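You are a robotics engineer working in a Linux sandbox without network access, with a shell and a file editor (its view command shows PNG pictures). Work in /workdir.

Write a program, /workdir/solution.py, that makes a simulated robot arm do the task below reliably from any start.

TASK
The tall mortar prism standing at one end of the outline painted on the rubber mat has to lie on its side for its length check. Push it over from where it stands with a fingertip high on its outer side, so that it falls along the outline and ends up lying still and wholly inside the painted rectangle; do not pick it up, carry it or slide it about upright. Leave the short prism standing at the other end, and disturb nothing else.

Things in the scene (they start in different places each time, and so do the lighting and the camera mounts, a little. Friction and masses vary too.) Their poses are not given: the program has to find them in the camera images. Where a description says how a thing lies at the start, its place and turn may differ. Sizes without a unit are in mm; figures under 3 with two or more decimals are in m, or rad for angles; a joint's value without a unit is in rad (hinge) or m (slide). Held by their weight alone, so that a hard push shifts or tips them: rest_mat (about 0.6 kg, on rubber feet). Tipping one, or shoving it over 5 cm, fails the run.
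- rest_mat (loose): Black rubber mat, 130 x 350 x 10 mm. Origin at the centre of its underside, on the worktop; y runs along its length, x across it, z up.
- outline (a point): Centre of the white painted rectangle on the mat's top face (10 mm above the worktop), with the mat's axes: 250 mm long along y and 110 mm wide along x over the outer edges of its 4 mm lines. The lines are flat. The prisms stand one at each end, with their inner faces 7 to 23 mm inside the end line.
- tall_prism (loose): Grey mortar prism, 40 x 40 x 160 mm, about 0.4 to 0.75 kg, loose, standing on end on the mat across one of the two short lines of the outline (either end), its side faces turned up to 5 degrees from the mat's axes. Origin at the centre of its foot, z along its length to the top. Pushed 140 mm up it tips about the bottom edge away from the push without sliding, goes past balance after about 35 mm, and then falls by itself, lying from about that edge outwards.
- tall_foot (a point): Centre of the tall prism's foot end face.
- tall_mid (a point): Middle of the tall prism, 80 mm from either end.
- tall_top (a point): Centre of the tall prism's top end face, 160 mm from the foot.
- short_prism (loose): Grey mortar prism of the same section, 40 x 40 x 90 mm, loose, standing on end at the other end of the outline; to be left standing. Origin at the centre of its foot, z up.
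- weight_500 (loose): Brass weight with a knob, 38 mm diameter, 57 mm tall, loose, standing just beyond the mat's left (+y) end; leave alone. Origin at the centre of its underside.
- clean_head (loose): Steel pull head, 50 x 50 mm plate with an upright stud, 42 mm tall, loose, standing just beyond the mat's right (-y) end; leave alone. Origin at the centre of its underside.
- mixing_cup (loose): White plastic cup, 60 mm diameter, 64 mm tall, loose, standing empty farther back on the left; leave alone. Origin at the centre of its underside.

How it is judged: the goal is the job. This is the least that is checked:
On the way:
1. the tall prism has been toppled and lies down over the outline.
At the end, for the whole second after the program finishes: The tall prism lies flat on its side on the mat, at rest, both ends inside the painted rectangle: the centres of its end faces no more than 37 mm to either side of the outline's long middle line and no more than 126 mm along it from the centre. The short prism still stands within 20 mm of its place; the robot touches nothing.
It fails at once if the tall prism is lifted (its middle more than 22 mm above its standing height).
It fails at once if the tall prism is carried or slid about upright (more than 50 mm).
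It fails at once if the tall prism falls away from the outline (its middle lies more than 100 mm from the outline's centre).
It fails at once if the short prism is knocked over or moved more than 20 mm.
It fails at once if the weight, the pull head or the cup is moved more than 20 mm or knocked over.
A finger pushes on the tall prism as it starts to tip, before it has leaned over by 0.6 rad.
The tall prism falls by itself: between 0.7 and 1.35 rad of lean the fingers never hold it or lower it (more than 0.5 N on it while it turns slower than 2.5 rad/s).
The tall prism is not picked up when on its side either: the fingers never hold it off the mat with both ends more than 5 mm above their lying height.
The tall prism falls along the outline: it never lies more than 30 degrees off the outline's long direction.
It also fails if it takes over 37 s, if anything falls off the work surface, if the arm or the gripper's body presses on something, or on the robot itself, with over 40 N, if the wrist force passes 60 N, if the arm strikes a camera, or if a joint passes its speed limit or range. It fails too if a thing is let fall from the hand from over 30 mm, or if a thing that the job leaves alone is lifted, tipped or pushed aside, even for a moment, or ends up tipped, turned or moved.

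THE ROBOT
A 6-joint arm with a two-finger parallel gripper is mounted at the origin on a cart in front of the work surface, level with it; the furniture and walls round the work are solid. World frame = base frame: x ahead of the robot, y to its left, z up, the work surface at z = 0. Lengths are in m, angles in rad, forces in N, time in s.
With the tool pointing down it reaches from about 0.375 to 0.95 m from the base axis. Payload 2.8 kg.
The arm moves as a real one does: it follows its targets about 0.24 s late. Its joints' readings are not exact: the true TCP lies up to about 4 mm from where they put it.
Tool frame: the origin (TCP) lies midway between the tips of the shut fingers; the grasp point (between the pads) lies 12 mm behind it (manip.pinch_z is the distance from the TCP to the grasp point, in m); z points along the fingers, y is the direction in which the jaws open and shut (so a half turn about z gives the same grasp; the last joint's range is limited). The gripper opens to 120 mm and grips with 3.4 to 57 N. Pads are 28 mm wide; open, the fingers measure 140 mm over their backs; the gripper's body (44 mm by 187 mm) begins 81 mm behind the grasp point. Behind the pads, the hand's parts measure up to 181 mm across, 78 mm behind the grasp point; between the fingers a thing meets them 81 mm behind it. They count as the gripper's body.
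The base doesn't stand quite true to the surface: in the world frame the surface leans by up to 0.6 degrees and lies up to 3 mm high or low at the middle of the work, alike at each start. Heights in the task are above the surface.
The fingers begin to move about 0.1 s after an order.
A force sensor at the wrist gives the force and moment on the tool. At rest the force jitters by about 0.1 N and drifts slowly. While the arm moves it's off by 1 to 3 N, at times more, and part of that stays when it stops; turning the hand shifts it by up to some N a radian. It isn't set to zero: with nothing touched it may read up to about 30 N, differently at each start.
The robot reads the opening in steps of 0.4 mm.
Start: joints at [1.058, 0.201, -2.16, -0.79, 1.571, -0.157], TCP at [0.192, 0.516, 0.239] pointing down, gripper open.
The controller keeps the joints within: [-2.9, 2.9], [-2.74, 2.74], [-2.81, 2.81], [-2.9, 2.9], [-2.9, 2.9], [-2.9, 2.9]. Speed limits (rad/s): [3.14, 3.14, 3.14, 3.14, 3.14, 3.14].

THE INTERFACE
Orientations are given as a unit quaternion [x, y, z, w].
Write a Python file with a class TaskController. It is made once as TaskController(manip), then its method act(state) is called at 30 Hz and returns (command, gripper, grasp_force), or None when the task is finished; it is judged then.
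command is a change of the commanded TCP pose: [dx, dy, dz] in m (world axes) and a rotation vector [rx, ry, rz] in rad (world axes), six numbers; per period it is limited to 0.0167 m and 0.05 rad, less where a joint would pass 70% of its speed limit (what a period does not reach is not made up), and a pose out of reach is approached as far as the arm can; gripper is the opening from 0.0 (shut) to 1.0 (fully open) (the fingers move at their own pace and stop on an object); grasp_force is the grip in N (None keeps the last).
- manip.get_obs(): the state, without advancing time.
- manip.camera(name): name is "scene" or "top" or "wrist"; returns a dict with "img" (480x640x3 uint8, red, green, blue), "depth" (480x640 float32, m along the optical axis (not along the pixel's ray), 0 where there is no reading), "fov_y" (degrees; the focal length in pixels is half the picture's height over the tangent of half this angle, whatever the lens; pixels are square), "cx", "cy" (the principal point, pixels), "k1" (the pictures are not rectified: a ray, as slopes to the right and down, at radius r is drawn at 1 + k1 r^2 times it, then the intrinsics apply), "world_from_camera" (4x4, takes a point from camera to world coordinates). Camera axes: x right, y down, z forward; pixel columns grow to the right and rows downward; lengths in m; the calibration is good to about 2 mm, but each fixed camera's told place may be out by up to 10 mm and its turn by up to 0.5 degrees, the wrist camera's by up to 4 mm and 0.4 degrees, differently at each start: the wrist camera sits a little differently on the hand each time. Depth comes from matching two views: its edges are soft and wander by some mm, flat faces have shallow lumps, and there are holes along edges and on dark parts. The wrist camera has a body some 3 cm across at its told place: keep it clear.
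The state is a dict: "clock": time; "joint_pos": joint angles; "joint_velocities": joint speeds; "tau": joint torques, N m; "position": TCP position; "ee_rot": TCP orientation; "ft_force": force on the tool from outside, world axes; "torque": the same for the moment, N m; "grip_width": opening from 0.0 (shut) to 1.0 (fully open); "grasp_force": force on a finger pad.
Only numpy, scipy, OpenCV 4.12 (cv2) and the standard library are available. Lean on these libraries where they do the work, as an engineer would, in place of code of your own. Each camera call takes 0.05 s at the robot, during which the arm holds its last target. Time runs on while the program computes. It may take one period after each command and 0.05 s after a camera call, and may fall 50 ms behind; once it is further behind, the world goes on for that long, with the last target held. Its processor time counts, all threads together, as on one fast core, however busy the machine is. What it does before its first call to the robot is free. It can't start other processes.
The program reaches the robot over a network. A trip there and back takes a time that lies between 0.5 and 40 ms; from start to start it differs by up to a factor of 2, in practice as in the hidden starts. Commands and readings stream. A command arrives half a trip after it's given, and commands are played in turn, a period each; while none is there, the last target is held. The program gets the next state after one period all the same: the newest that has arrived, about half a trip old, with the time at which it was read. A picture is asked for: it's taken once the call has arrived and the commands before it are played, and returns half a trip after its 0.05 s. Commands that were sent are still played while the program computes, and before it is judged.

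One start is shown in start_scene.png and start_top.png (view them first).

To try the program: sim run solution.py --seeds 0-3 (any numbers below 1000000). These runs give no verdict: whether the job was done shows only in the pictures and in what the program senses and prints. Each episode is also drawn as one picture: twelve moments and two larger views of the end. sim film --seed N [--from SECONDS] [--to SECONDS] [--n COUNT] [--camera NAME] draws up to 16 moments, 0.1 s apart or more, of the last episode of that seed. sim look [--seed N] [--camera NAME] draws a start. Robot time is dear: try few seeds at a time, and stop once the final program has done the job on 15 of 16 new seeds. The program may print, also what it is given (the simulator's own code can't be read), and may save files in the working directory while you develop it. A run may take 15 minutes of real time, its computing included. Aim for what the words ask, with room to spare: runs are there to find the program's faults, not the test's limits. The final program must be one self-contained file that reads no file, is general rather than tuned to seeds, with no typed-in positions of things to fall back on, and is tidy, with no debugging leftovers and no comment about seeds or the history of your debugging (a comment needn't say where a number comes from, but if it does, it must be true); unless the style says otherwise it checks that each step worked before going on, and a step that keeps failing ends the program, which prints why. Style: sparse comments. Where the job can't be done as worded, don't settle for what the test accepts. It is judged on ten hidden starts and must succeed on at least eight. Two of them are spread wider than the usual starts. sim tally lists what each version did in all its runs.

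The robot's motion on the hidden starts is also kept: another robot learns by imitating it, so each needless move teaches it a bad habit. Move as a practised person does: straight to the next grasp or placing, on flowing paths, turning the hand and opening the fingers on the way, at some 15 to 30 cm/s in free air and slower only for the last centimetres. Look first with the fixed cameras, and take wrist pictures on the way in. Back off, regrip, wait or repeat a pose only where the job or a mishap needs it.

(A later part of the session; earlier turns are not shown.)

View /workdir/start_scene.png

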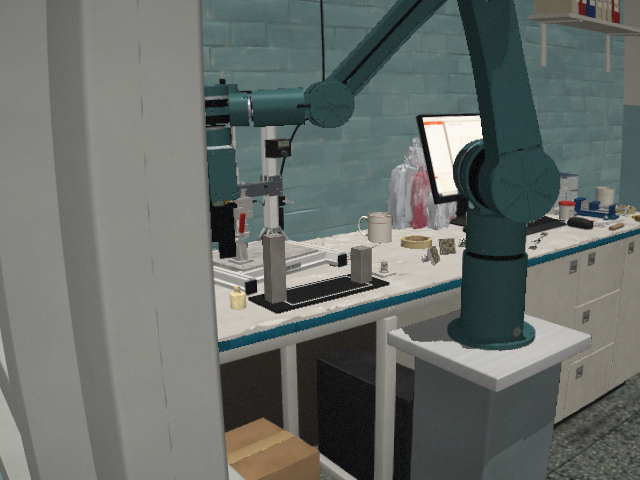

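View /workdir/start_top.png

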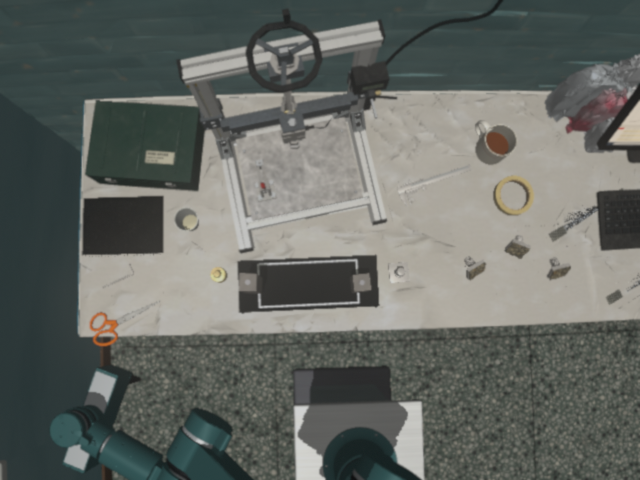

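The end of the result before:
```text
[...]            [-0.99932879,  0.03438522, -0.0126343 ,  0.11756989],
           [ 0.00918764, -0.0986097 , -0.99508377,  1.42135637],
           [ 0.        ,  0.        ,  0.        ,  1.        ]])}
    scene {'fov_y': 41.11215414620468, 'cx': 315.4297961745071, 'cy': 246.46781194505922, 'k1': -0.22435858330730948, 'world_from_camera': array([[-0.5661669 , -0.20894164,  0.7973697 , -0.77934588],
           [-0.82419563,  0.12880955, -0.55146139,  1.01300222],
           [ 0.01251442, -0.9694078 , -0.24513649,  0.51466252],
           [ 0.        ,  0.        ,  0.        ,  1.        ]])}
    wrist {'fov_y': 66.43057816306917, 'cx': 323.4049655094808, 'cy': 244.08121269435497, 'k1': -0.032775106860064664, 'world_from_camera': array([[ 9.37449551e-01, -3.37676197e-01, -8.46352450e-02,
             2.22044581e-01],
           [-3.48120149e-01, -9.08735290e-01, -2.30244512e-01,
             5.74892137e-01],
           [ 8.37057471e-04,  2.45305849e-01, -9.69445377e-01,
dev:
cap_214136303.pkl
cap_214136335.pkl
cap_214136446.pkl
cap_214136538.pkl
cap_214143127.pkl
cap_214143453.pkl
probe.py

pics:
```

```bash
cd /workdir/dev; cat > view.py <<'E'
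import numpy as np, pickle, glob, cv2
def cloud(c):
    f=240/np.tan(np.radians(c['fov_y'])/2)
    u,v=np.meshgrid(np.arange(640.),np.arange(480.))
    xd=(u-c['cx'])/f; yd=(v-c['cy'])/f
    x,y=xd.copy(),yd.copy()
    for _ in range(10):
        s=1+c['k1']*(x*x+y*y); x=xd/s;y=yd/s
    d=c['depth']; P=np.stack([x*d,y*d,d],-1); T=c['world_from_camera']
    return P@T[:3,:3].T+T[:3,3]
if __name__=='__main__':
  rows=[]
  for fn in sorted(glob.glob('cap_*')):
    d=pickle.load(open(fn,'rb')); c=d['top']; P=cloud(c)
    z=cv2.applyColorMap(np.clip((P[...,2]+.02)/.22*255,0,255).astype(np.uint8),cv2.COLORMAP_TURBO); z[c['depth']==0]=0
    a=np.hstack([c['img'][190:350,170:450,::-1],z[190:350,170:450],d['scene']['img'][190:350,170:450,::-1]])
    rows.append(cv2.resize(a,None,fx=2,fy=2,interpolation=cv2.INTER_NEAREST))
  cv2.imwrite('a.png',np.vstack(rows[:3]));cv2.imwrite('b.png',np.vstack(rows[3:6]))
  cv2.imwrite('w.png',np.hstack([d['wrist']['img'][...,::-1],d['top']['img'][...,::-1]]))
  print(d['obs'])
E
python3 view.py
```

View /workdir/dev/a.png

View /workdir/dev/b.png

View /workdir/dev/w.png

```text
{'clock': 0.1583, 'joint_pos': array([ 1.05759967,  0.20073094, -2.1605055 , -0.78567697,  1.57077904,
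       -0.15740133]), 'joint_velocities': array([ 1.88830546e-04, -1.19466816e-04, -1.84288957e-04,  1.31693647e-03,
       -6.89666230e-04, -8.35765347e-05]), 'tau': array([-9.53871854e-02, -4.05863078e+01,  2.36439859e+01, -3.84231453e+00,
        6.73571253e-03, -2.49106921e-04]), 'position': array([0.19100047, 0.51454126, 0.2375216 ]), 'ee_rot': array([ 0.821075  ,  0.57081536, -0.00214061,  0.0010439 ]), 'ft_force': array([-10.03124924,  -1.06319864,  -2.99412388]), 'torque': array([ 0.00650953,  0.29757391, -0.11068701]), 'grasp_force': 0.0, 'grip_width': 1.000041638907395}
```

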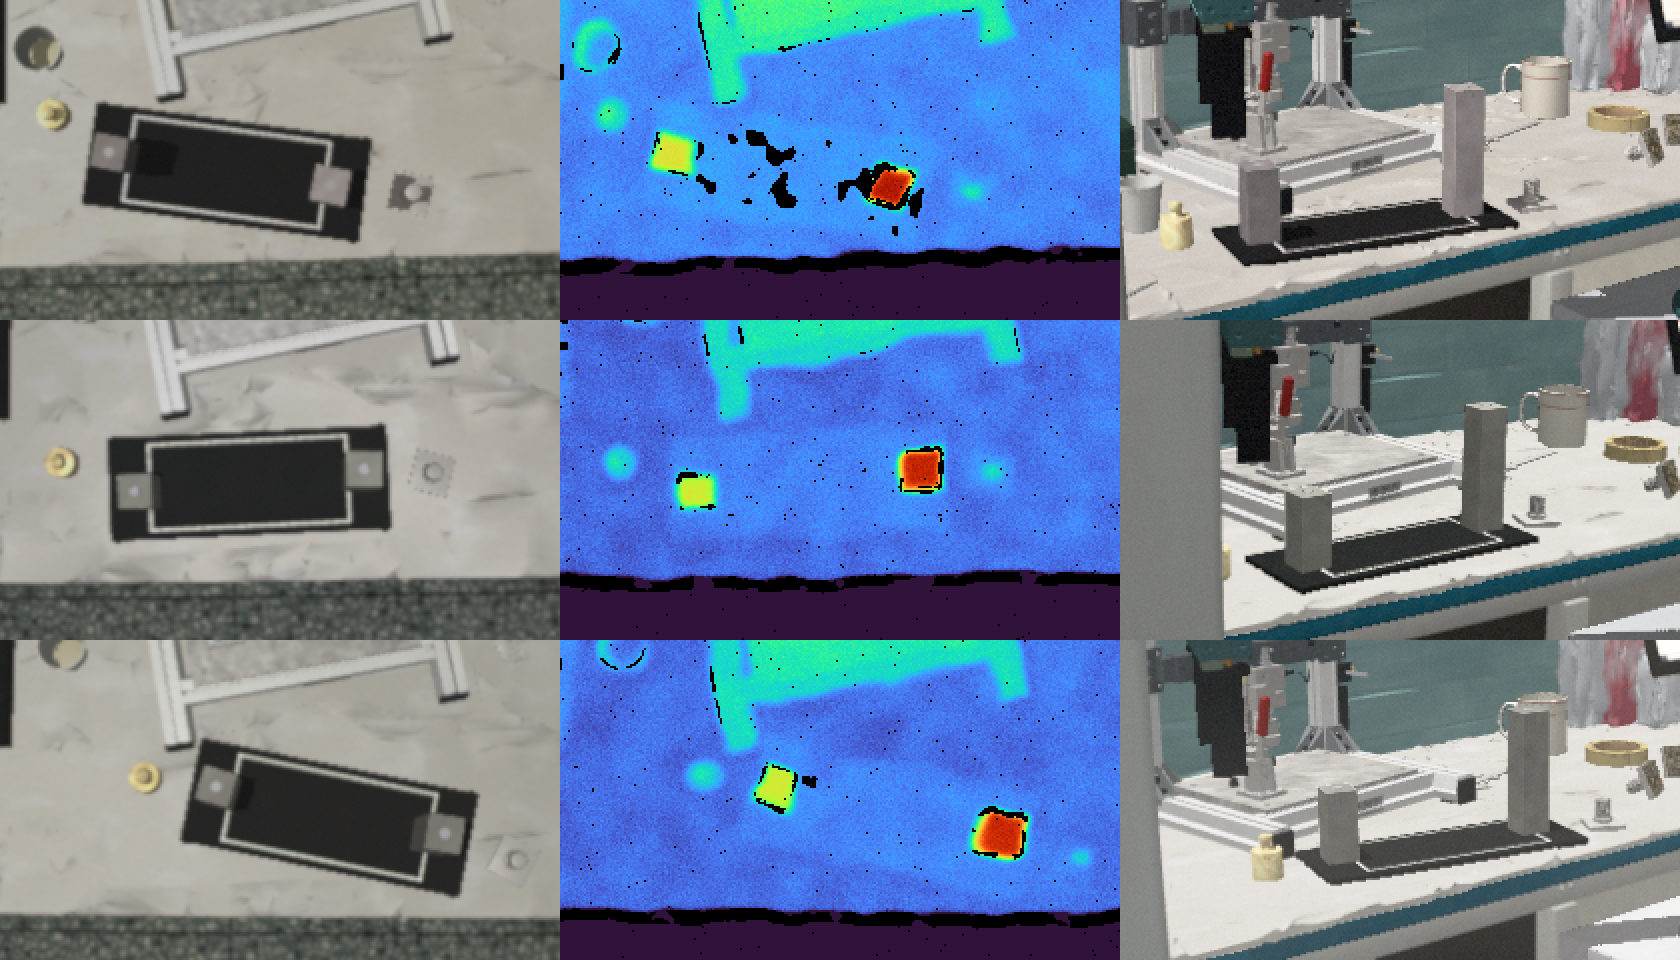

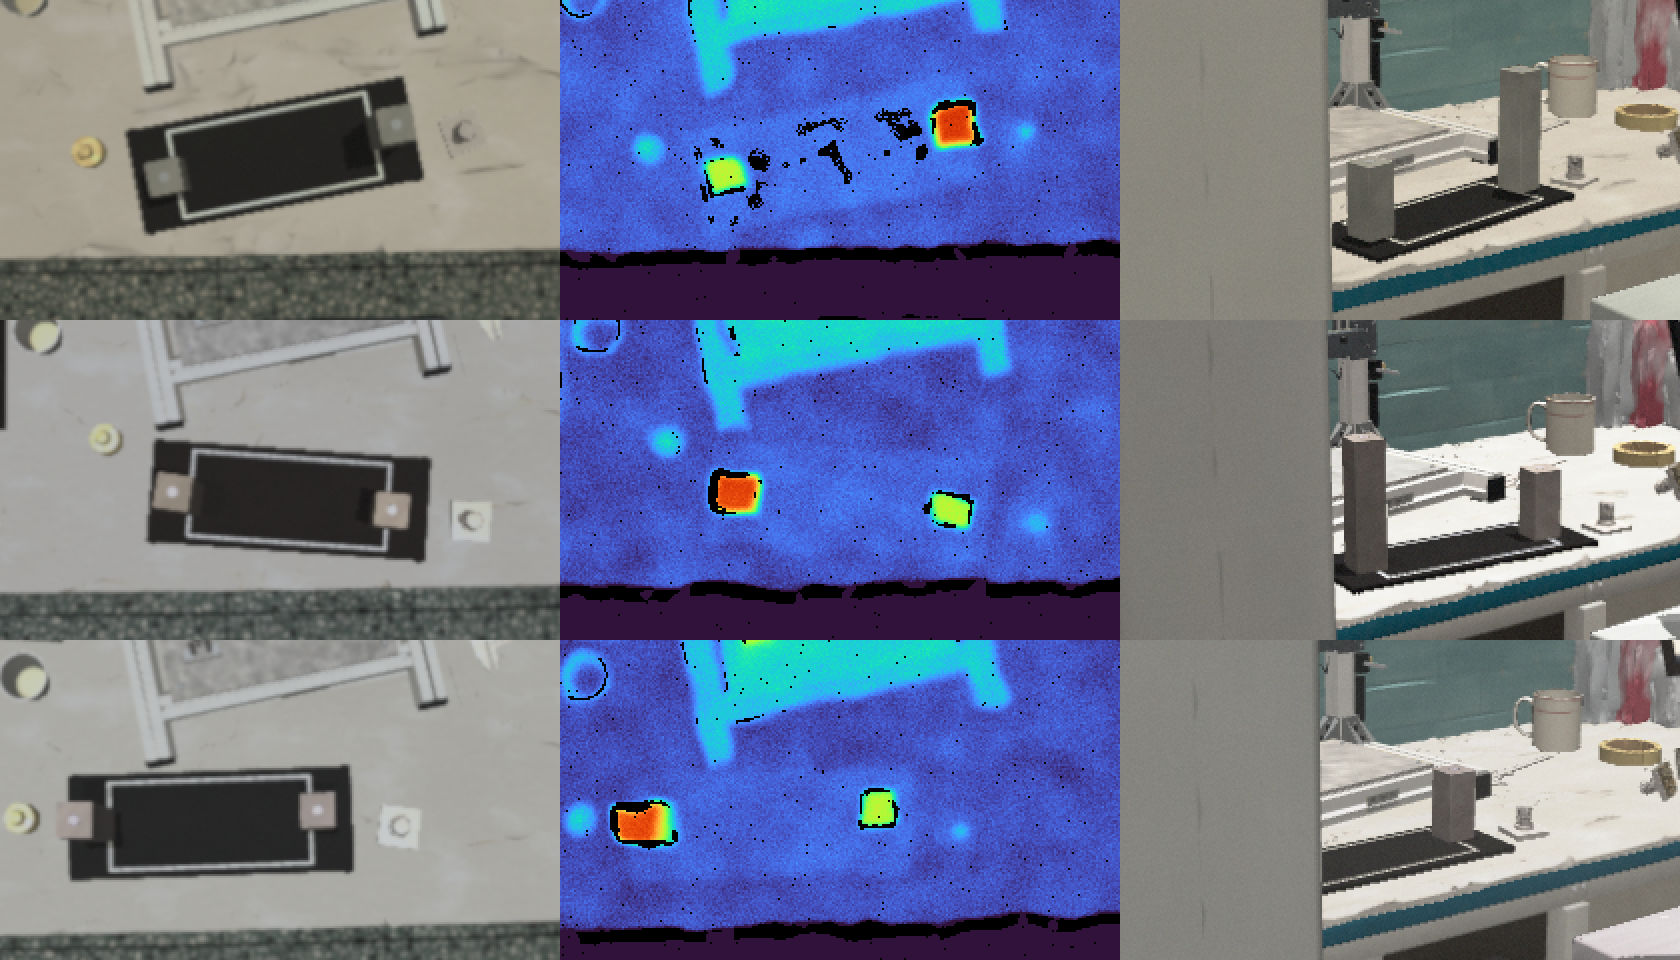

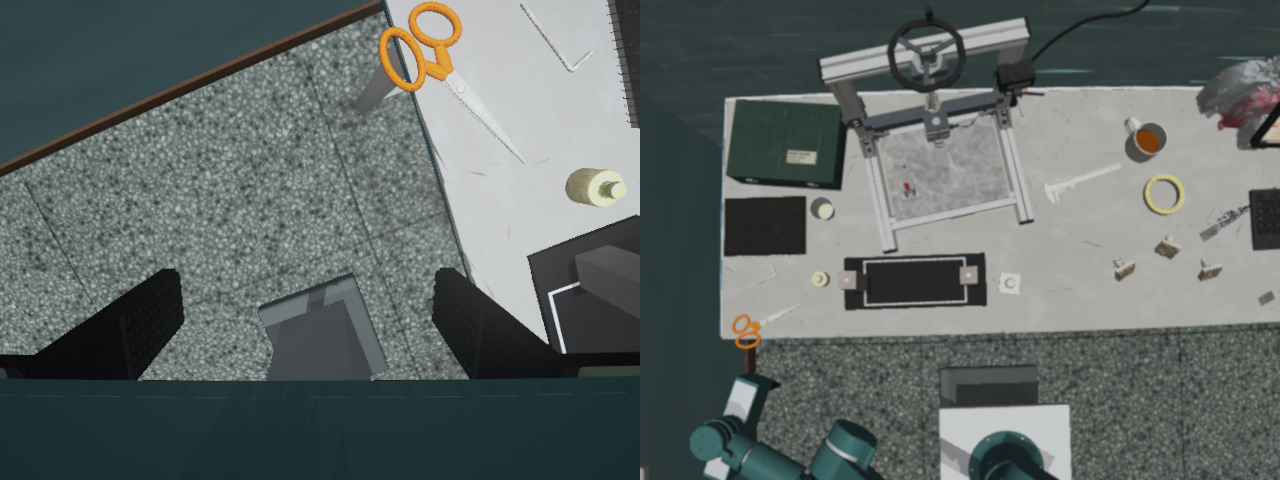

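```bash
cd /workdir; cat > solution.py <<'E'
"""Topple the tall mortar prism into the painted outline with the back of the shut fingertips."""
from dataclasses import dataclass

import cv2
import numpy as np
from scipy.ndimage import gaussian_filter1d
from scipy.spatial.transform import Rotation

DT = 1 / 30
UP = np.array([0.0, 0.0, 1.0])

MAT_TOP = 0.010
SIDE, TALL, SHORT = 0.040, 0.160, 0.090
OUTLINE_LENGTH, OUTLINE_WIDTH, LINE = 0.250, 0.110, 0.004
PRISM_SPACING = 0.260

FINGER_BACK = 0.010
PUSH_HEIGHT = 0.140
PUSH_LENGTH = 0.052
STAND_OFF = 0.025
HOVER_BACK, HOVER_UP = 0.050, 0.065
TRAVEL_SPEED, DESCENT_SPEED, PUSH_SPEED = 0.26, 0.16, 0.06
ROUNDING_TIME = 0.11
CORRECTION_TIME = 0.4
GRIP_FORCE = 15.0
FORCE_LIMIT = 20.0
ATTEMPTS = 3


class StepFailed(Exception):
    pass


@dataclass
class Box:
    """A level rectangle: its centre in the world and the heading of its length."""
    centre: np.ndarray
    yaw: float

    @property
    def axes(self):
        return Rotation.from_euler("z", self.yaw).as_matrix()

    def to_local(self, points):
        return (points - self.centre) @ self.axes

    def to_world(self, points):
        return points @ self.axes.T + self.centre


def wrap(angle):
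    return (angle + np.pi) % (2 * np.pi) - np.pi


def smoothstep(t):
    t = np.clip(t, 0, 1)
    return t * t * (3 - 2 * t)


class Picture:
    def __init__(self, shot):
        self.img, self.depth, self.k1 = shot["img"], shot["depth"], shot["k1"]
        self.pose = np.asarray(shot["world_from_camera"])
        f = self.img.shape[0] / 2 / np.tan(np.radians(shot["fov_y"]) / 2)
        self.K = np.array([[f, 0, shot["cx"]], [0, f, shot["cy"]], [0, 0, 1]])
        self.distortion = np.array([self.k1, 0, 0, 0])

    def cloud(self, stride):
        """World points on a pixel grid, NaN where there is no depth."""
        depth = self.depth[::stride, ::stride]
        v, u = np.indices(depth.shape, np.float32) * stride
        rays = cv2.undistortPoints(np.dstack([u, v]).reshape(-1, 1, 2), self.K, self.distortion)
        rays = np.dstack([rays.reshape(*depth.shape, 2), np.ones_like(depth)])
        points = rays * np.where(depth > 0, depth, np.nan)[..., None]
        return points @ self.pose[:3, :3].T + self.pose[:3, 3]

    def plan_view(self, box, size, pixel):
        """The picture redrawn on the box's plane, with the box's length along the columns."""
        cols, rows = (np.round(np.asarray(size) / pixel).astype(int) // 2) * 2 + 1
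        corner = box.to_world(np.array([-(cols // 2), -(rows // 2), 0]) * pixel)
        plane = np.column_stack([box.axes[:, :2] * pixel, corner - self.pose[:3, 3]])
        view_from_ray = np.linalg.inv(self.pose[:3, :3].T @ plane)
        maps = cv2.initUndistortRectifyMap(self.K, self.distortion, view_from_ray, np.eye(3),
                                           (cols, rows), cv2.CV_32FC1)
        return cv2.remap(self.img, *maps, cv2.INTER_LINEAR, borderMode=cv2.BORDER_REPLICATE)


def line_strength(view):
    grey = cv2.cvtColor(view, cv2.COLOR_RGB2GRAY)
    return np.sqrt(cv2.morphologyEx(grey, cv2.MORPH_TOPHAT, np.ones((11, 11))).astype(np.float32))


def edge_strength(view):
    smooth = cv2.GaussianBlur(view.astype(np.float32), (0, 0), 1.0)
    gradient = cv2.magnitude(cv2.Sobel(smooth, -1, 1, 0), cv2.Sobel(smooth, -1, 0, 1))
    return np.sqrt(cv2.cvtColor(gradient, cv2.COLOR_RGB2GRAY))


def fit_rectangle(picture, guess, size, strength, pixel, reach, turn):
    """Match a rectangle's border near a guess; returns it with its correlation score."""
    half = np.round(np.asarray(size) / pixel / 2).astype(int)
    pad = 6
    template = np.zeros(tuple(2 * (half[::-1] + pad) + 1), np.float32)
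    cv2.rectangle(template, (pad, pad), (2 * half + pad).tolist(), 1.0)
    template = cv2.GaussianBlur(template, (0, 0), 1.5)
    extent = np.asarray(size) + 2 * (reach + pad * pixel)
    image = strength(picture.plan_view(guess, extent, pixel))
    middle = (np.array(image.shape[::-1]) - 1) / 2

    def match(angle):
        spin = cv2.getRotationMatrix2D(middle.tolist(), np.degrees(angle), 1.0)
        turned = cv2.warpAffine(image, spin, image.shape[::-1], borderMode=cv2.BORDER_REPLICATE)
        _, score, _, place = cv2.minMaxLoc(cv2.matchTemplate(turned, template, cv2.TM_CCOEFF_NORMED))
        return score, angle, place

    step = min(turn, 4 * pixel / size[0])
    best = max(match(a) for a in np.arange(-turn, turn + step / 2, step))
    for _ in range(3):
        step /= 2
        best = max(best, match(best[1] - step), match(best[1] + step))
    score, angle, place = best
    box = Box(guess.centre, guess.yaw + angle)
    shift = (np.array(place) + half + pad - middle) * pixel
    return Box(box.to_world(np.append(shift, 0)), box.yaw), score


def fit_outline(picture, guess, reach, turn):
    size = (OUTLINE_LENGTH - LINE, OUTLINE_WIDTH - LINE)
    return fit_rectangle(picture, guess, size, line_strength, 0.001, reach, turn)


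def prism_tops(cloud, length):
    """Centres of the patches that have the height and size of a standing prism's top."""
    mask = np.abs(cloud[..., 2] - MAT_TOP - length) < 0.033
    count, labels, stats, _ = cv2.connectedComponentsWithStats(mask.astype(np.uint8))
    tops = []
    for label in range(1, count):
        x, y, w, h, area = stats[label]
        if area < 20:
            continue
        window = np.s_[y:y + h, x:x + w]
        points = cloud[window][labels[window] == label]
        points = points[points[:, 2] > np.percentile(points[:, 2], 80) - 0.012]
        centre, sides, _ = cv2.minAreaRect(points[:, :2].astype(np.float32))
        if min(sides) > 0.018 and max(sides) < 0.062:
            tops.append(np.array([*centre, np.median(points[:, 2])]))
    return tops


def survey(picture):
    """The outline and both prisms' tops, all headed from the tall prism to the short one."""
    cloud = picture.cloud(2)
    shorts = prism_tops(cloud, SHORT)
    best, best_score = None, 0.4
    for tall in prism_tops(cloud, TALL):
        for short in shorts:
            dx, dy, dz = short - tall
            if abs(np.hypot(dx, dy) - PRISM_SPACING) > 0.045 or abs(dz + TALL - SHORT) > 0.025:
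                continue
            middle = (tall + short) / 2 - UP * (TALL + SHORT) / 2
            outline, score = fit_outline(picture, Box(middle, np.arctan2(dy, dx)), 0.035, 0.2)
            if score > best_score:
                best, best_score = (outline, Box(tall, outline.yaw), Box(short, outline.yaw)), score
    return best


def level_patch(cloud, box, size):
    """The points near the box's height that lie within a rectangle of this size round it."""
    points = cloud[np.abs(cloud[..., 2] - box.centre[2]) < 0.03]
    points = points[(np.abs(box.to_local(points)[:, :2]) < np.asarray(size) / 2).all(axis=1)]
    if len(points) < 40:
        return None
    level = np.percentile(points[:, 2], 70)
    return points[np.abs(points[:, 2] - level) < 0.006]


def find_standing(picture, guess):
    """The standing tall prism's top face in a wrist picture, or None."""
    points = level_patch(picture.cloud(4), guess, (0.11, 0.11))
    if points is None:
        return None
    rough = Box(np.median(points, axis=0), guess.yaw)
    top, score = fit_rectangle(picture, rough, (SIDE, SIDE), edge_strength, 0.0005, 0.010, 0.15)
    return top if score > 0.3 else None


def find_lying(picture, outline):
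    """The upper face of the prism lying on the mat, or None."""
    above = Box(outline.centre + UP * (SIDE + 0.01), outline.yaw)
    points = level_patch(picture.cloud(4), above, (OUTLINE_LENGTH + 0.05, OUTLINE_WIDTH + 0.04))
    if points is None:
        return None
    flat = outline.to_local(points)
    _, slope_offset = None, np.polyfit(flat[:, 0], flat[:, 1], 1)
    rough = Box(np.median(points, axis=0), outline.yaw + np.arctan(slope_offset[0]))
    face, score = fit_rectangle(picture, rough, (TALL, SIDE), edge_strength, 0.001, 0.025, 0.12)
    return face if score > 0.3 else None


def outline_margin(face, outline):
    """How far the lying prism's corners stay inside the outline's outer edge."""
    corners = np.array([[a * TALL, b * SIDE, 0] for a in (-0.5, 0.5) for b in (-0.5, 0.5)])
    spread = np.abs(outline.to_local(face.to_world(corners))[:, :2])
    return np.min(np.array([OUTLINE_LENGTH, OUTLINE_WIDTH]) / 2 - spread)


def line(start, end, speed):
    steps = max(1, round(np.linalg.norm(end - start) / speed / DT))
    return np.linspace(start, end, steps + 1)[1:]


def swing(start, end, speed):
    """An arc round the base, which keeps the hand outside the arm's inner reach."""
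    polar = [[np.hypot(x, y), np.arctan2(y, x), z] for x, y, z in (start, end)]
    radius, bearing, z = np.linspace(*polar, len(line(start, end, speed)) + 1)[1:].T
    return np.column_stack([radius * np.cos(bearing), radius * np.sin(bearing), z])


def plan_push(start, start_yaw, top):
    """Rounded path of positions and hand yaws, and the step from which the prism may be met."""
    contact = np.array([-SIDE / 2 - FINGER_BACK, 0, PUSH_HEIGHT - TALL])
    hover, ready, pushed, clear = top.to_world(contact + np.array([
        [-HOVER_BACK, 0, HOVER_UP], [-STAND_OFF, 0, 0],
        [PUSH_LENGTH, 0, 0], [PUSH_LENGTH + 0.008, 0, HOVER_UP]]))
    rest = round(2.5 * ROUNDING_TIME / DT)
    legs = [np.tile(start, (rest, 1)), swing(start, hover, TRAVEL_SPEED),
            line(hover, ready, DESCENT_SPEED), line(ready, pushed, PUSH_SPEED),
            line(pushed, clear, DESCENT_SPEED), np.tile(clear, (rest, 1))]
    ends = np.cumsum([len(leg) for leg in legs])
    points = gaussian_filter1d(np.vstack(legs), ROUNDING_TIME / DT, axis=0, mode="nearest")
    # Jaws along the push, with the wrist camera on the side away from the base.
    yaw = top.yaw % np.pi - np.pi / 2
    yaws = start_yaw + wrap(yaw - start_yaw) * smoothstep(np.arange(len(points)) / ends[1])
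    return points, yaws, ends[2]


class TaskController:
    def __init__(self, manip):
        self.manip = manip
        self.state = None
        self.steps = self.run()

    def act(self, state):
        self.state = state
        try:
            return next(self.steps), 0.0, GRIP_FORCE
        except StopIteration:
            return None
        except StepFailed as reason:
            print(f"Stopped: {reason}")
            return None

    def look(self, camera):
        return Picture(self.manip.camera(camera))

    def run(self):
        self.target = np.array(self.state["position"], float)
        self.attitude = Rotation.from_quat(self.state["ee_rot"])
        self.force_zero = np.array(self.state["ft_force"], float)
        outline, top, short = self.find_scene()
        for _ in range(ATTEMPTS):
            seen = yield from self.push(top)
            shift = seen.centre - top.centre
            outline.centre, short.centre, top = outline.centre + shift, short.centre + shift, seen
            yield from self.settle()
            picture = self.look("wrist")
            face = find_lying(picture, outline)
            if face is not None:
                return self.check_result(picture, face, outline)
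        raise StepFailed("the tall prism did not fall")

    def find_scene(self):
        for _ in range(ATTEMPTS):
            scene = survey(self.look("top"))
            if scene is not None:
                return scene
        raise StepFailed("the top camera does not show the outline with a prism at each end")

    def command(self, position, yaw):
        if np.linalg.norm(self.state["ft_force"] - self.force_zero) > FORCE_LIMIT:
            raise StepFailed("the hand met something unexpected")
        attitude = Rotation.from_euler("xz", [np.pi, yaw])
        move = position - self.target
        move *= min(1, 0.016 / max(np.linalg.norm(move), 1e-9))
        turn = (attitude * self.attitude.inv()).as_rotvec()
        turn *= min(1, 0.048 / max(np.linalg.norm(turn), 1e-9))
        self.target = self.target + move
        self.attitude = Rotation.from_rotvec(turn) * self.attitude
        return np.concatenate([move, turn])

    def settle(self):
        for _ in range(round(1.5 / DT)):
            if np.abs(self.state["joint_velocities"]).max() < 0.03:
                return
            yield np.zeros(6)
        raise StepFailed("the arm does not come to rest")

    def push(self, top):
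        """One flowing stroke, aimed by a wrist picture on the way in; returns the top as seen there."""
        heading = self.attitude.apply([1, 0, 0])
        points, yaws, commit = plan_push(self.target, np.arctan2(heading[1], heading[0]), top)
        seen, since = None, 0.0
        for step, (point, yaw) in enumerate(zip(points, yaws)):
            distance = np.linalg.norm((self.state["position"] - top.centre)[:2])
            if seen is None and 0.055 < distance < 0.12:
                seen = find_standing(self.look("wrist"), top)
            if seen is None and step == commit:
                raise StepFailed("the wrist camera does not show the tall prism")
            if seen is not None:
                since += DT
                weight = smoothstep(since / CORRECTION_TIME)
                point = point + weight * (seen.to_world(top.to_local(point)) - point)
                yaw += weight * (seen.yaw - top.yaw)
            yield self.command(point, yaw)
        return seen

    def check_result(self, picture, face, outline):
        guess = Box(np.append(outline.centre[:2], face.centre[2] - SIDE), outline.yaw)
        outline, score = fit_outline(picture, guess, 0.015, 0.03)
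        print(score, outline_margin(face, outline))
E
cat > dev/t1.py <<'E'
import sys,glob,pickle,time; sys.path.insert(0,'/workdir')
from solution import *
import solution as S
cv2.setNumThreads(1)
fo=S.fit_outline
def f(*a):
    r=fo(*a); print('   score',round(r[1],2)); return r
S.fit_outline=f
ims=[]
for fn in sorted(glob.glob('/workdir/dev/cap_*')):
    d=pickle.load(open(fn,'rb')); t=time.process_time(); p=Picture(d['top']); o,a,b=survey(p); t=time.process_time()-t
    print(round(t,3),o.centre.round(3),round(np.degrees(o.yaw),1),o.to_local(a.centre).round(3),o.to_local(b.centre).round(3))
    v=p.plan_view(o,(.4,.2),.001); cv2.rectangle(v,(200-123,100-53),(200+123,100+53),(255,0,0)); ims.append(v)
cv2.imwrite('/workdir/dev/a.png',np.vstack([np.hstack(ims[:3]),np.hstack(ims[3:6])])[...,::-1])
E
python3 dev/t1.py
```

View /workdir/dev/a.png

```text
   score 0.78
0.123 [0.45  0.204 0.021] 80.5 [-0.126  0.005  0.162] [0.13  0.001 0.088]
   score 0.78
0.115 [0.451 0.17  0.015] 92.0 [-0.134 -0.004  0.162] [0.128 0.006 0.088]
   score 0.77
0.111 [0.456 0.085 0.014] 78.5 [-0.119 -0.001  0.161] [ 0.137 -0.007  0.089]
   score 0.78
0.11 [0.444 0.141 0.008] 100.2 [-0.135 -0.004  0.16 ] [ 0.127 -0.002  0.09 ]
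   score 0.79
0.109 [0.441 0.121 0.004] -95.2 [-0.125 -0.008  0.16 ] [ 0.121 -0.006  0.09 ]
   score 0.79
0.11 [0.453 0.214 0.002] -89.9 [-0.133 -0.003  0.157] [0.129 0.009 0.093]
```

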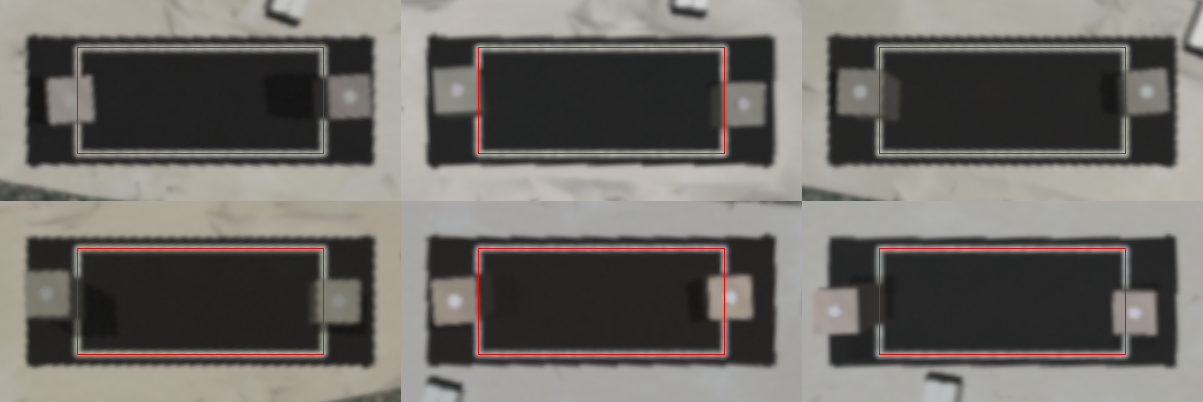

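```bash
cd /workdir; cat > dev/wrap.py <<'E'

import pickle as _pk, time as _t
_Base=TaskController
_LOG={'shots':[],'st':[],'calls':[]}
def _spy(name):
    f=globals()[name]
    def g(*a):
        t=_t.process_time(); r=f(*a); t=_t.process_time()-t
        _LOG['calls'].append((name,len(_LOG['shots'])-1,repr(r),t))
        if name=='fit_rectangle': _LOG.setdefault('fits',[]).append((len(_LOG['shots'])-1,r[0].centre.copy(),r[0].yaw,r[1],a[2]))
        return r
    globals()[name]=g
for _n in('survey','find_standing','find_lying','fit_rectangle'): _spy(_n)
class TaskController(_Base):
    def look(s,c):
        sh=s.manip.camera(c); _LOG['shots'].append((c,s.state['clock'],sh)); return Picture(sh)
    def act(s,st):
        r=_Base.act(s,st); _LOG['st'].append((dict(st),s.target.copy()))
        if r is None:
            key=_LOG['shots'][0][2]['world_from_camera'][:3,3]
            print('log %d'%(abs(key.sum())*1e7%1e6))
            _pk.dump(_LOG,open('/workdir/dev/log_%d.pkl'%(abs(key.sum())*1e7%1e6),'wb'))
        return r
E
cat > dev/show.py <<'E'
import sys,pickle; sys.path.insert(0,'/workdir')
from solution import *
np.set_printoptions(precision=4,suppress=True,linewidth=200)
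rows=[]
for k in sys.argv[1:]:
    L=pickle.load(open('/workdir/dev/log_%s.pkl'%k,'rb')); print('==',k)
    for c in L['calls']:
        if c[0]!='fit_rectangle': print(c[0],c[1],round(c[3],3),end='; ')
    print([round(s[1],2) for s in L['shots']])
    ims={i:s[2]['img'].copy() for i,s in enumerate(L['shots']) if s[0]=='wrist'}
    for i,c,y,sc,size in L['fits']:
        print('  ',i,c,round(np.degrees(y),1),round(sc,2),size)
        if i in ims:
            p=Picture(L['shots'][i][2]); P=Box(c,y).to_world(np.array([[a*size[0]/2,b*size[1]/2,0] for a,b in[(1,1),(1,-1),(-1,-1),(-1,1)]]))
            P=(P-p.pose[:3,3])@p.pose[:3,:3]
            uv=cv2.projectPoints(P,np.zeros(3),np.zeros(3),p.K,p.distortion)[0]
            for q in uv[:,0]: cv2.circle(ims[i],tuple(np.round(q).astype(int).tolist()),2,(255,0,0),-1)
    v=list(ims.values()); rows.append(np.hstack([v[0][:400],v[-1][:400]]))
if len(rows)>3:
    if len(rows)%2: rows.append(rows[0]*0)
    rows=[cv2.resize(np.hstack(rows[i:i+2]),None,fx=.75,fy=.75,interpolation=cv2.INTER_AREA) for i in range(0,len(rows),2)]
cv2.imwrite('/workdir/dev/a.png',np.vstack(rows)[...,::-1])
E
cat solution.py dev/wrap.py > dev/dbg.py; sim run dev/dbg.py --seeds 0; sim run dev/dbg.py --seeds 4; ls pics
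```

```text
seed 0: ran (7.02 s)
  peaks (forces smoothed over 0.04 s; joint_speed as a share of its limit): {'wrist_N': 1.31, 'joint_speed': 0.19}
  printed:
    0.8877890110015869 0.022938500559951336
    log 696069
seed 0 drawn, picture: /workdir/pics/film_7_0.png
1 run
seed 4: ran (5.46 s)
  peaks (forces smoothed over 0.04 s; joint_speed as a share of its limit): {'wrist_N': 0.96, 'joint_speed': 0.29}
  printed:
    0.8689578771591187 0.008565251849449562
    log 430671
seed 4 drawn, picture: /workdir/pics/film_8_4.png
1 run
film_7_0.png
film_8_4.png
```

```bash
cd /workdir; python3 dev/show.py 696069 430671
```

View /workdir/dev/a.png

View /workdir/pics/film_7_0.png

```text
== 696069
survey 0 0.127; find_standing 1 0.02; find_lying 2 0.024; [0.0, 2.35, 5.67]
   0 [0.4564 0.085  0.0142] 78.5 0.77 (0.246, 0.106)
   1 [ 0.4303 -0.0378  0.1739] 82.4 0.51 (0.04, 0.04)
   2 [0.444  0.0621 0.0539] 81.8 0.78 (0.16, 0.04)
   2 [0.4507 0.0826 0.0139] 79.5 0.89 (0.246, 0.106)
== 430671
survey 0 0.092; find_standing 1 0.016; find_lying 2 0.02; [0.0, 1.42, 4.11]
   0 [0.4532 0.2135 0.0018] -89.9 0.79 (0.246, 0.106)
   1 [0.4653 0.3506 0.1698] -91.0 0.82 (0.04, 0.04)
   2 [0.4638 0.2459 0.0506] -91.1 0.72 (0.16, 0.04)
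   2 [0.4658 0.2102 0.0106] -89.0 0.87 (0.246, 0.106)
```

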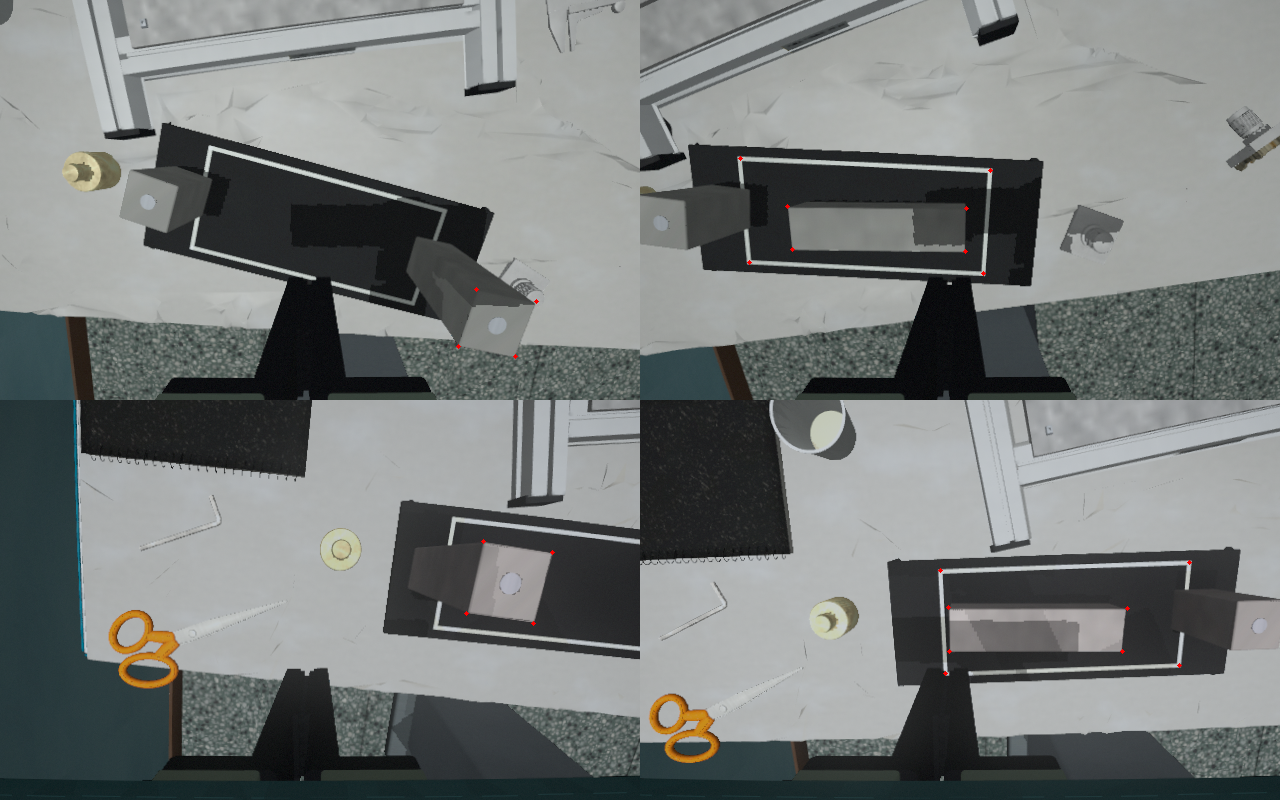

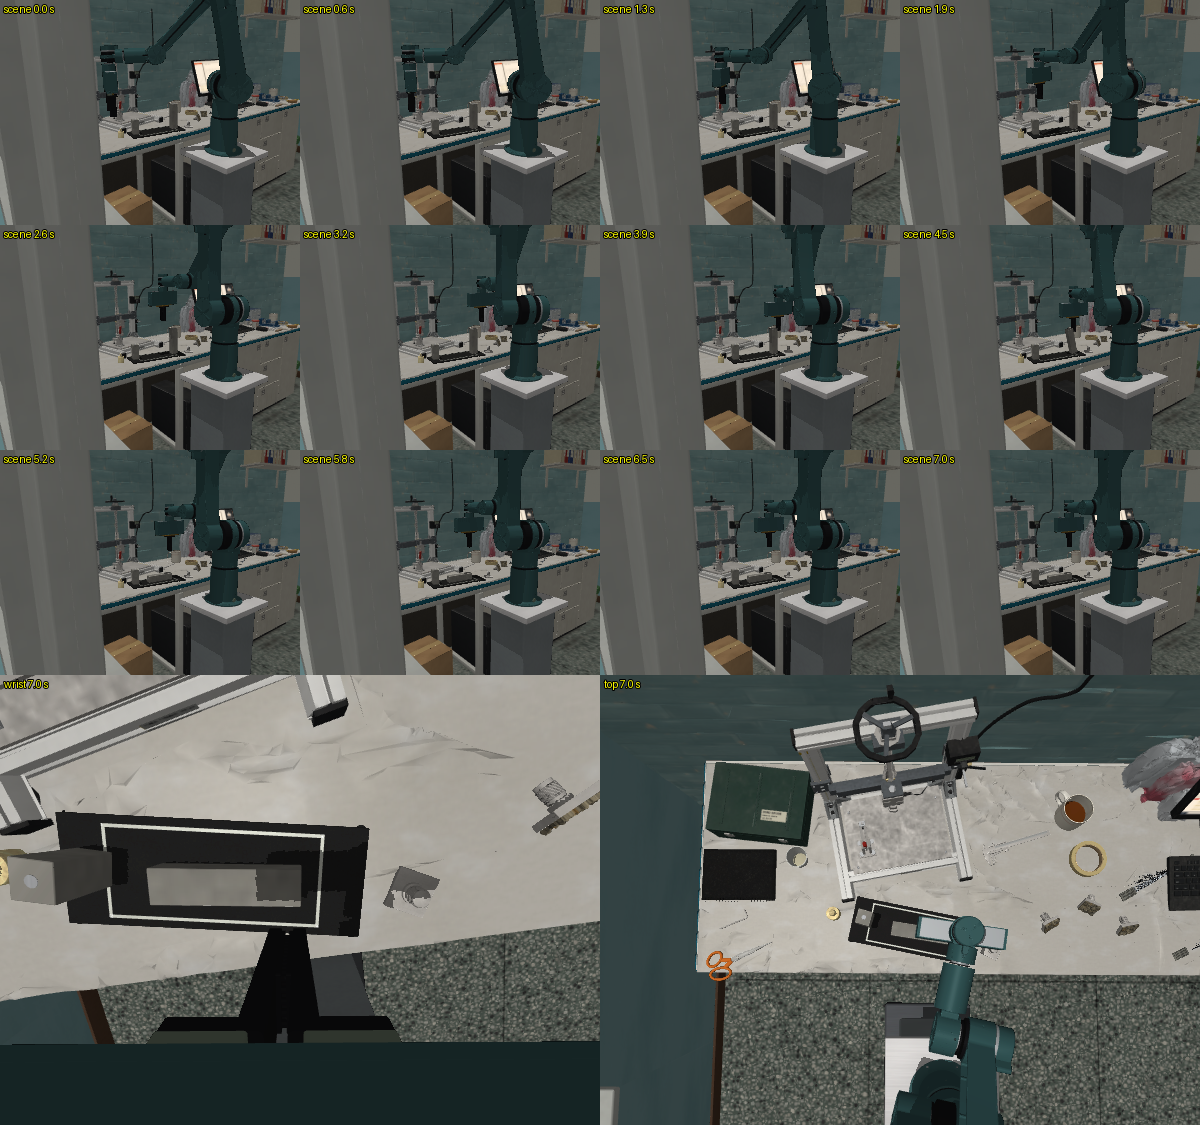

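```bash
cd /workdir; cat > dev/traj.py <<'E'
import sys,pickle; sys.path.insert(0,'/workdir')
from solution import *
np.set_printoptions(precision=1,suppress=True,linewidth=200)
for k in sys.argv[1:]:
    L=pickle.load(open('/workdir/dev/log_%s.pkl'%k,'rb'))
    f=[f for f in L['fits'] if f[4]==(SIDE,SIDE)][-1]; b=Box(f[1],f[2]); S=L['st']; f0=S[0][0]['ft_force']
    for i in range(1,len(S),3):
        s,t=S[i]; p=S[i-1][0]
        print('%.2f'%s['clock'],b.to_local(s['position'])*1e3,b.to_local(t)*1e3,'v %.0f'%(1e3*np.linalg.norm(s['position']-p['position'])/max(1e-6,s['clock']-p['clock'])),s['ft_force']-f0)
E
python3 dev/traj.py 696069 430671; sim film --seed 0 --from 3.9 --to 5.4 --n 12 --camera wrist
```

```text
0.08 [515.8 310.3  63.6] [515.6 309.9  63.5] v 1 [ 0.  -0.1  0.1]
0.18 [515.8 310.3  63.6] [514.5 307.2  63.4] v 1 [0.  0.1 0. ]
0.28 [516.6 310.   64.3] [510.3 297.6  63.2] v 22 [ 0.2 -0.9 -0.3]
0.38 [517.4 307.8  66. ] [501.5 278.4  62.8] v 43 [-1.6  0.4  0.6]
0.48 [514.9 299.6  66.7] [488.7 253.   62.2] v 111 [-0.4  0.6  0.6]
0.58 [507.  284.8  65. ] [473.6 226.3  61.5] v 195 [-2.7  0.5 -1.3]
0.68 [497.  263.8  64.6] [456.9 200.3  60.8] v 251 [-2.3  1.2  0.3]
0.78 [484.2 239.6  64.1] [438.9 175.6  60.2] v 284 [-1.5  0.2  0.4]
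0.88 [469.1 214.4  63.5] [419.6 152.2  59.5] v 298 [-0.6 -0.8 -0.9]
0.98 [452.2 189.4  62.9] [399.2 130.1  58.8] v 303 [-0.4 -0.9 -1.6]
1.08 [433.9 165.4  62.3] [377.7 109.4  58.2] v 303 [0.7 1.7 0.7]
1.18 [414.2 142.5  61.7] [355.2  90.2  57.5] v 302 [ 1.8 -0.8  0.1]
1.28 [393.4 120.9  61.1] [331.8  72.5  56.8] v 300 [-0.1 -0.1  0.4]
1.38 [371.4 100.7  60.4] [307.6  56.4  56.2] v 297 [2.8 1.6 0.2]
1.48 [348.6  82.   59.8] [282.8  41.8  55.5] v 295 [ 2.7 -0.1  0.8]
1.58 [324.9  64.8  59.2] [257.4  28.9  54.8] v 292 [2.  0.3 0.6]
1.68 [300.4  49.2  58.6] [231.4  17.6  54.2] v 290 [ 2.1 -1.4 -0.5]
1.78 [275.3  35.2  57.9] [205.1   7.9  53.5] v 287 [ 0.4 -0.5 -0.7]
1.88 [249.6  22.8  57.3] [178.6  -0.2  52.8] v 285 [ 3.5 -2.  -0.6]
1.98 [223.5  12.   56.7] [151.8  -6.6  52.2] v 282 [ 3.  -2.5  0.1]
2.08 [197.    2.9  56.1] [125.  -11.4  51.5] v 280 [ 2.8 -2.3 -0.2]
2.18 [170.3  -4.6  55.4] [ 98.2 -14.5  50.8] v 277 [ 1.9 -2.2 -0.8]
2.28 [143.4 -10.5  54.8] [ 71.5 -16.1  50.2] v 275 [ 4.6 -1.1  0.7]
2.44 [100.9 -16.4  53.8] [ 44.6 -15.7  49.4] v 270 [ 3.5 -2.7 -1.5]
2.54 [ 79.6 -17.8  53.3] [ 16.8 -13.3  48.3] v 202 [ 1.5 -3.4  0.3]
2.64 [ 57.7 -18.   52.7] [-11.  -10.3  47.1] v 230 [ 3.7 -3.4 -0.3]
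2.74 [ 32.8 -16.9  51.9] [-37.1  -7.3  45.7] v 257 [ 4.2 -1.8 -2. ]
2.84 [  6.3 -14.8  50.8] [-57.8  -4.   42.9] v 266 [ 3.2 -4.1  0.2]
2.94 [-19.4 -12.2  49.6] [-69.2  -1.5  35.9] v 251 [ 4.6 -3.1 -0.2]
3.04 [-41.6  -9.3  47.7] [-70.5  -0.3  24.2] v 207 [ 3.2 -4.6  0.9]
3.14 [-57.1  -8.1  45.5] [-66.3  -0.   10.1] v 139 [ 3.4 -5.   1.1]
3.24 [-64.3  -6.   36.4] [-60.7  -0.   -3.4] v 116 [ 3.7 -5.   0.8]
3.34 [-65.2  -5.2  24.4] [-54.9   0.  -13.5] v 126 [ 3.6 -4.8 -0.3]
3.44 [-64.7  -4.4  11.6] [-49.1  -0.  -18.4] v 126 [ 3.  -4.7  0.6]
3.54 [-60.9  -4.    0.6] [-43.2   0.  -19.8] v 109 [ 3.8 -4.3 -1.8]
3.64 [-55.7  -3.8  -6.7] [-37.2  -0.  -20. ] v 81 [ 2.7 -4.5 -1.6]
3.74 [-49.1  -3.3 -11.6] [-31.3  -0.  -20. ] v 86 [ 3.2 -4.4 -0.5]
3.84 [-41.9  -2.2 -14.9] [-25.4   0.  -20. ] v 76 [ 3.9 -3.8  0.2]
3.94 [-35.   -1.7 -16.7] [-19.5   0.  -20. ] v 69 [ 2.9 -3.4 -0.9]
4.04 [-28.8  -1.3 -17.6] [-13.5   0.  -20. ] v 55 [ 2.8 -5.2  1.2]
4.14 [-22.6  -1.4 -17.8] [ -7.6   0.  -20. ] v 61 [ 3.5 -6.   0.5]
4.24 [-16.3  -0.9 -18.4] [ -1.7  -0.  -20. ] v 61 [ 3.8 -5.1  1.1]
4.34 [-10.2  -0.7 -18.7] [  4.2   0.  -20. ] v 61 [ 2.9 -4.7 -0.3]
4.44 [ -4.1  -0.4 -18.9] [ 10.1   0.  -19.8] v 61 [ 3.5 -4.3  0. ]
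4.54 [  1.9  -0.  -19.2] [ 15.7   0.  -18.3] v 60 [ 3.9 -3.5 -0.3]
4.64 [  7.9   0.3 -19.2] [ 20.3   0.  -12.9] v 58 [ 3.9 -3.9 -0.2]
4.74 [ 13.5   1.1 -19.4] [23.6  0.  -2. ] v 58 [ 4.1 -4.5  0.3]
4.84 [ 18.7   3.9 -17.8] [25.9  0.  12.5] v 70 [ 2.8 -3.9 -1.3]
4.94 [22.4  2.  -8.1] [27.8  0.  27. ] v 108 [ 4.3 -3.7  0.3]
5.04 [25.4  1.8  3.4] [29.1 -0.  37.9] v 127 [ 3.3 -4.4 -0.9]
5.14 [27.7  1.3 16.5] [29.8  0.  43.3] v 132 [ 1.5 -4.8 -2.3]
5.24 [29.4  0.9 28.1] [30.   0.  44.8] v 106 [ 3.9 -4.9  0.5]
5.34 [30.5  1.  35.9] [30. -0. 45.] v 65 [ 3.3 -3.7  0.2]
5.44 [31.   1.  40.4] [30. -0. 45.] v 39 [ 3.1 -4.1  0.3]
5.54 [31.2  0.5 43. ] [30. -0. 45.] v 20 [ 3.4 -4.   0.2]
5.64 [31.2  0.3 44.3] [30. -0. 45.] v 10 [ 3.  -3.9 -0.2]
0.08 [-159.  -277.2   67.7] [-158.9 -276.8   67.6] v 1 [ 0.  -0.   0.1]
0.18 [-159.  -277.2   67.7] [-158.7 -274.6   67.3] v 0 [ 0.2 -0.1  0.1]
0.28 [-159.7 -276.8   68.3] [-158.  -266.5   66.3] v 20 [ 0.2 -0.6  0.4]
0.38 [-160.6 -275.5   69.5] [-156.1 -250.1   64.2] v 23 [-1.7  0.5 -0.5]
0.48 [-159.3 -269.7   70. ] [-153.  -227.7   61.3] v 75 [-0.8  1.   0. ]
0.58 [-158.1 -257.4   69.3] [-148.6 -203.4   58.2] v 147 [-1.4  0.7  0. ]
0.68 [-155.9 -239.6   67.2] [-143.1 -178.7   55.1] v 198 [-0.6  0.6  1.5]
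0.78 [-152.7 -218.2   64.4] [-136.3 -154.    52. ] v 228 [0.4 1.5 0.2]
0.88 [-148.1 -194.9   61.4] [-128.4 -129.4   48.9] v 243 [ 0.1  2.4 -0.4]
0.98 [-142.4 -170.9   58.4] [-119.2 -104.9   45.8] v 252 [-0.3  0.5 -0.2]
1.08 [-135.4 -146.5   55.2] [-108.8  -80.7   42.6] v 257 [0.7 3.2 2.5]
1.18 [-127.2 -122.    52.1] [-97.5 -57.2  39.1] v 261 [-0.8  3.3  0.3]
1.28 [-117.7  -97.6   48.9] [-86.1 -37.   34.2] v 264 [-0.5  3.1  0.1]
1.38 [-107.2  -73.9   45.5] [-76.2 -23.7  25.9] v 259 [ 1.6  3.4 -1.9]
1.54 [-90.3 -42.7  37.6] [-69.4 -15.5  15.3] v 199 [ 1.3  0.7 -1.3]
1.64 [-82.8 -30.9  31.3] [-64.6  -8.5   4.8] v 146 [0.  1.8 0.7]
1.74 [-76.1 -21.3  22.4] [-60.1  -2.6  -5.1] v 145 [ 0.4  1.9 -0.8]
1.84 [-70.5 -12.7  12.8] [-54.9  -0.  -13.5] v 137 [1.3 2.5 0.3]
1.94 [-65.8  -5.3   3.5] [-49.1  -0.  -18.4] v 120 [0.2 1.6 0.5]
2.04 [-61.2   0.1  -3.9] [-43.2  -0.  -19.8] v 102 [0.9 2.5 1. ]
2.14 [-54.4   0.2 -11.9] [-37.2  -0.  -20. ] v 97 [-0.3  4.  -0.4]
2.24 [-48.4   0.7 -15.5] [-31.3  -0.  -20. ] v 63 [-0.   2.6 -0.2]
2.34 [-42.3   0.8 -18.1] [-25.4   0.  -20. ] v 73 [0.4 2.8 0.2]
2.44 [-35.7  -0.1 -21.6] [-19.5   0.  -20. ] v 73 [0.4 2.5 0. ]
2.54 [-29.6  -0.2 -22. ] [-13.5   0.  -20. ] v 55 [-0.4  2.7 -0.2]
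2.64 [-24.2   0.3 -20.5] [ -7.6  -0.  -20. ] v 56 [-0.2  3.1  1.2]
2.74 [-18.6   0.7 -19.3] [ -1.7  -0.  -20. ] v 59 [-0.2  3.8  0.9]
2.84 [-12.3   0.8 -19.1] [  4.2  -0.  -20. ] v 65 [0.9 3.5 0.4]
2.94 [ -6.3   0.7 -19. ] [ 10.1   0.  -19.8] v 60 [0.4 4.4 0.4]
3.04 [ -0.2   0.7 -19. ] [ 15.7  -0.  -18.3] v 60 [ 0.2  2.3 -0.6]
3.14 [  5.7   0.6 -18.8] [ 20.3  -0.  -12.9] v 59 [0.1 3.4 0.6]
3.24 [ 11.4   0.6 -17.5] [23.6 -0.  -2. ] v 58 [ 0.6  2.8 -1.2]
3.34 [ 15.5   2.  -11.9] [25.9 -0.  12.5] v 86 [1.3 2.  0.1]
3.44 [19.5  1.8 -3.7] [27.8 -0.  27. ] v 95 [ 2.   2.2 -0.4]
3.54 [23.   0.8  7.3] [29.1 -0.  37.9] v 121 [0.7 2.7 0. ]
3.64 [26.5 -1.6 18.1] [29.8 -0.  43.3] v 113 [-0.1  3.7 -1.8]
3.74 [28.2 -1.7 29.3] [30.  -0.  44.8] v 112 [0.6 2.2 0.6]
3.84 [28.8 -0.9 37.6] [30. -0. 45.] v 70 [0.1 2.6 1. ]
3.94 [29.1 -0.3 42. ] [30. -0. 45.] v 32 [ 0.   2.5 -0.3]
4.04 [29.3 -0.1 43.8] [30. -0. 45.] v 13 [ 0.1  2.3 -0.6]
picture: /workdir/pics/part_0_0.png
```

View /workdir/pics/part_0_0.png

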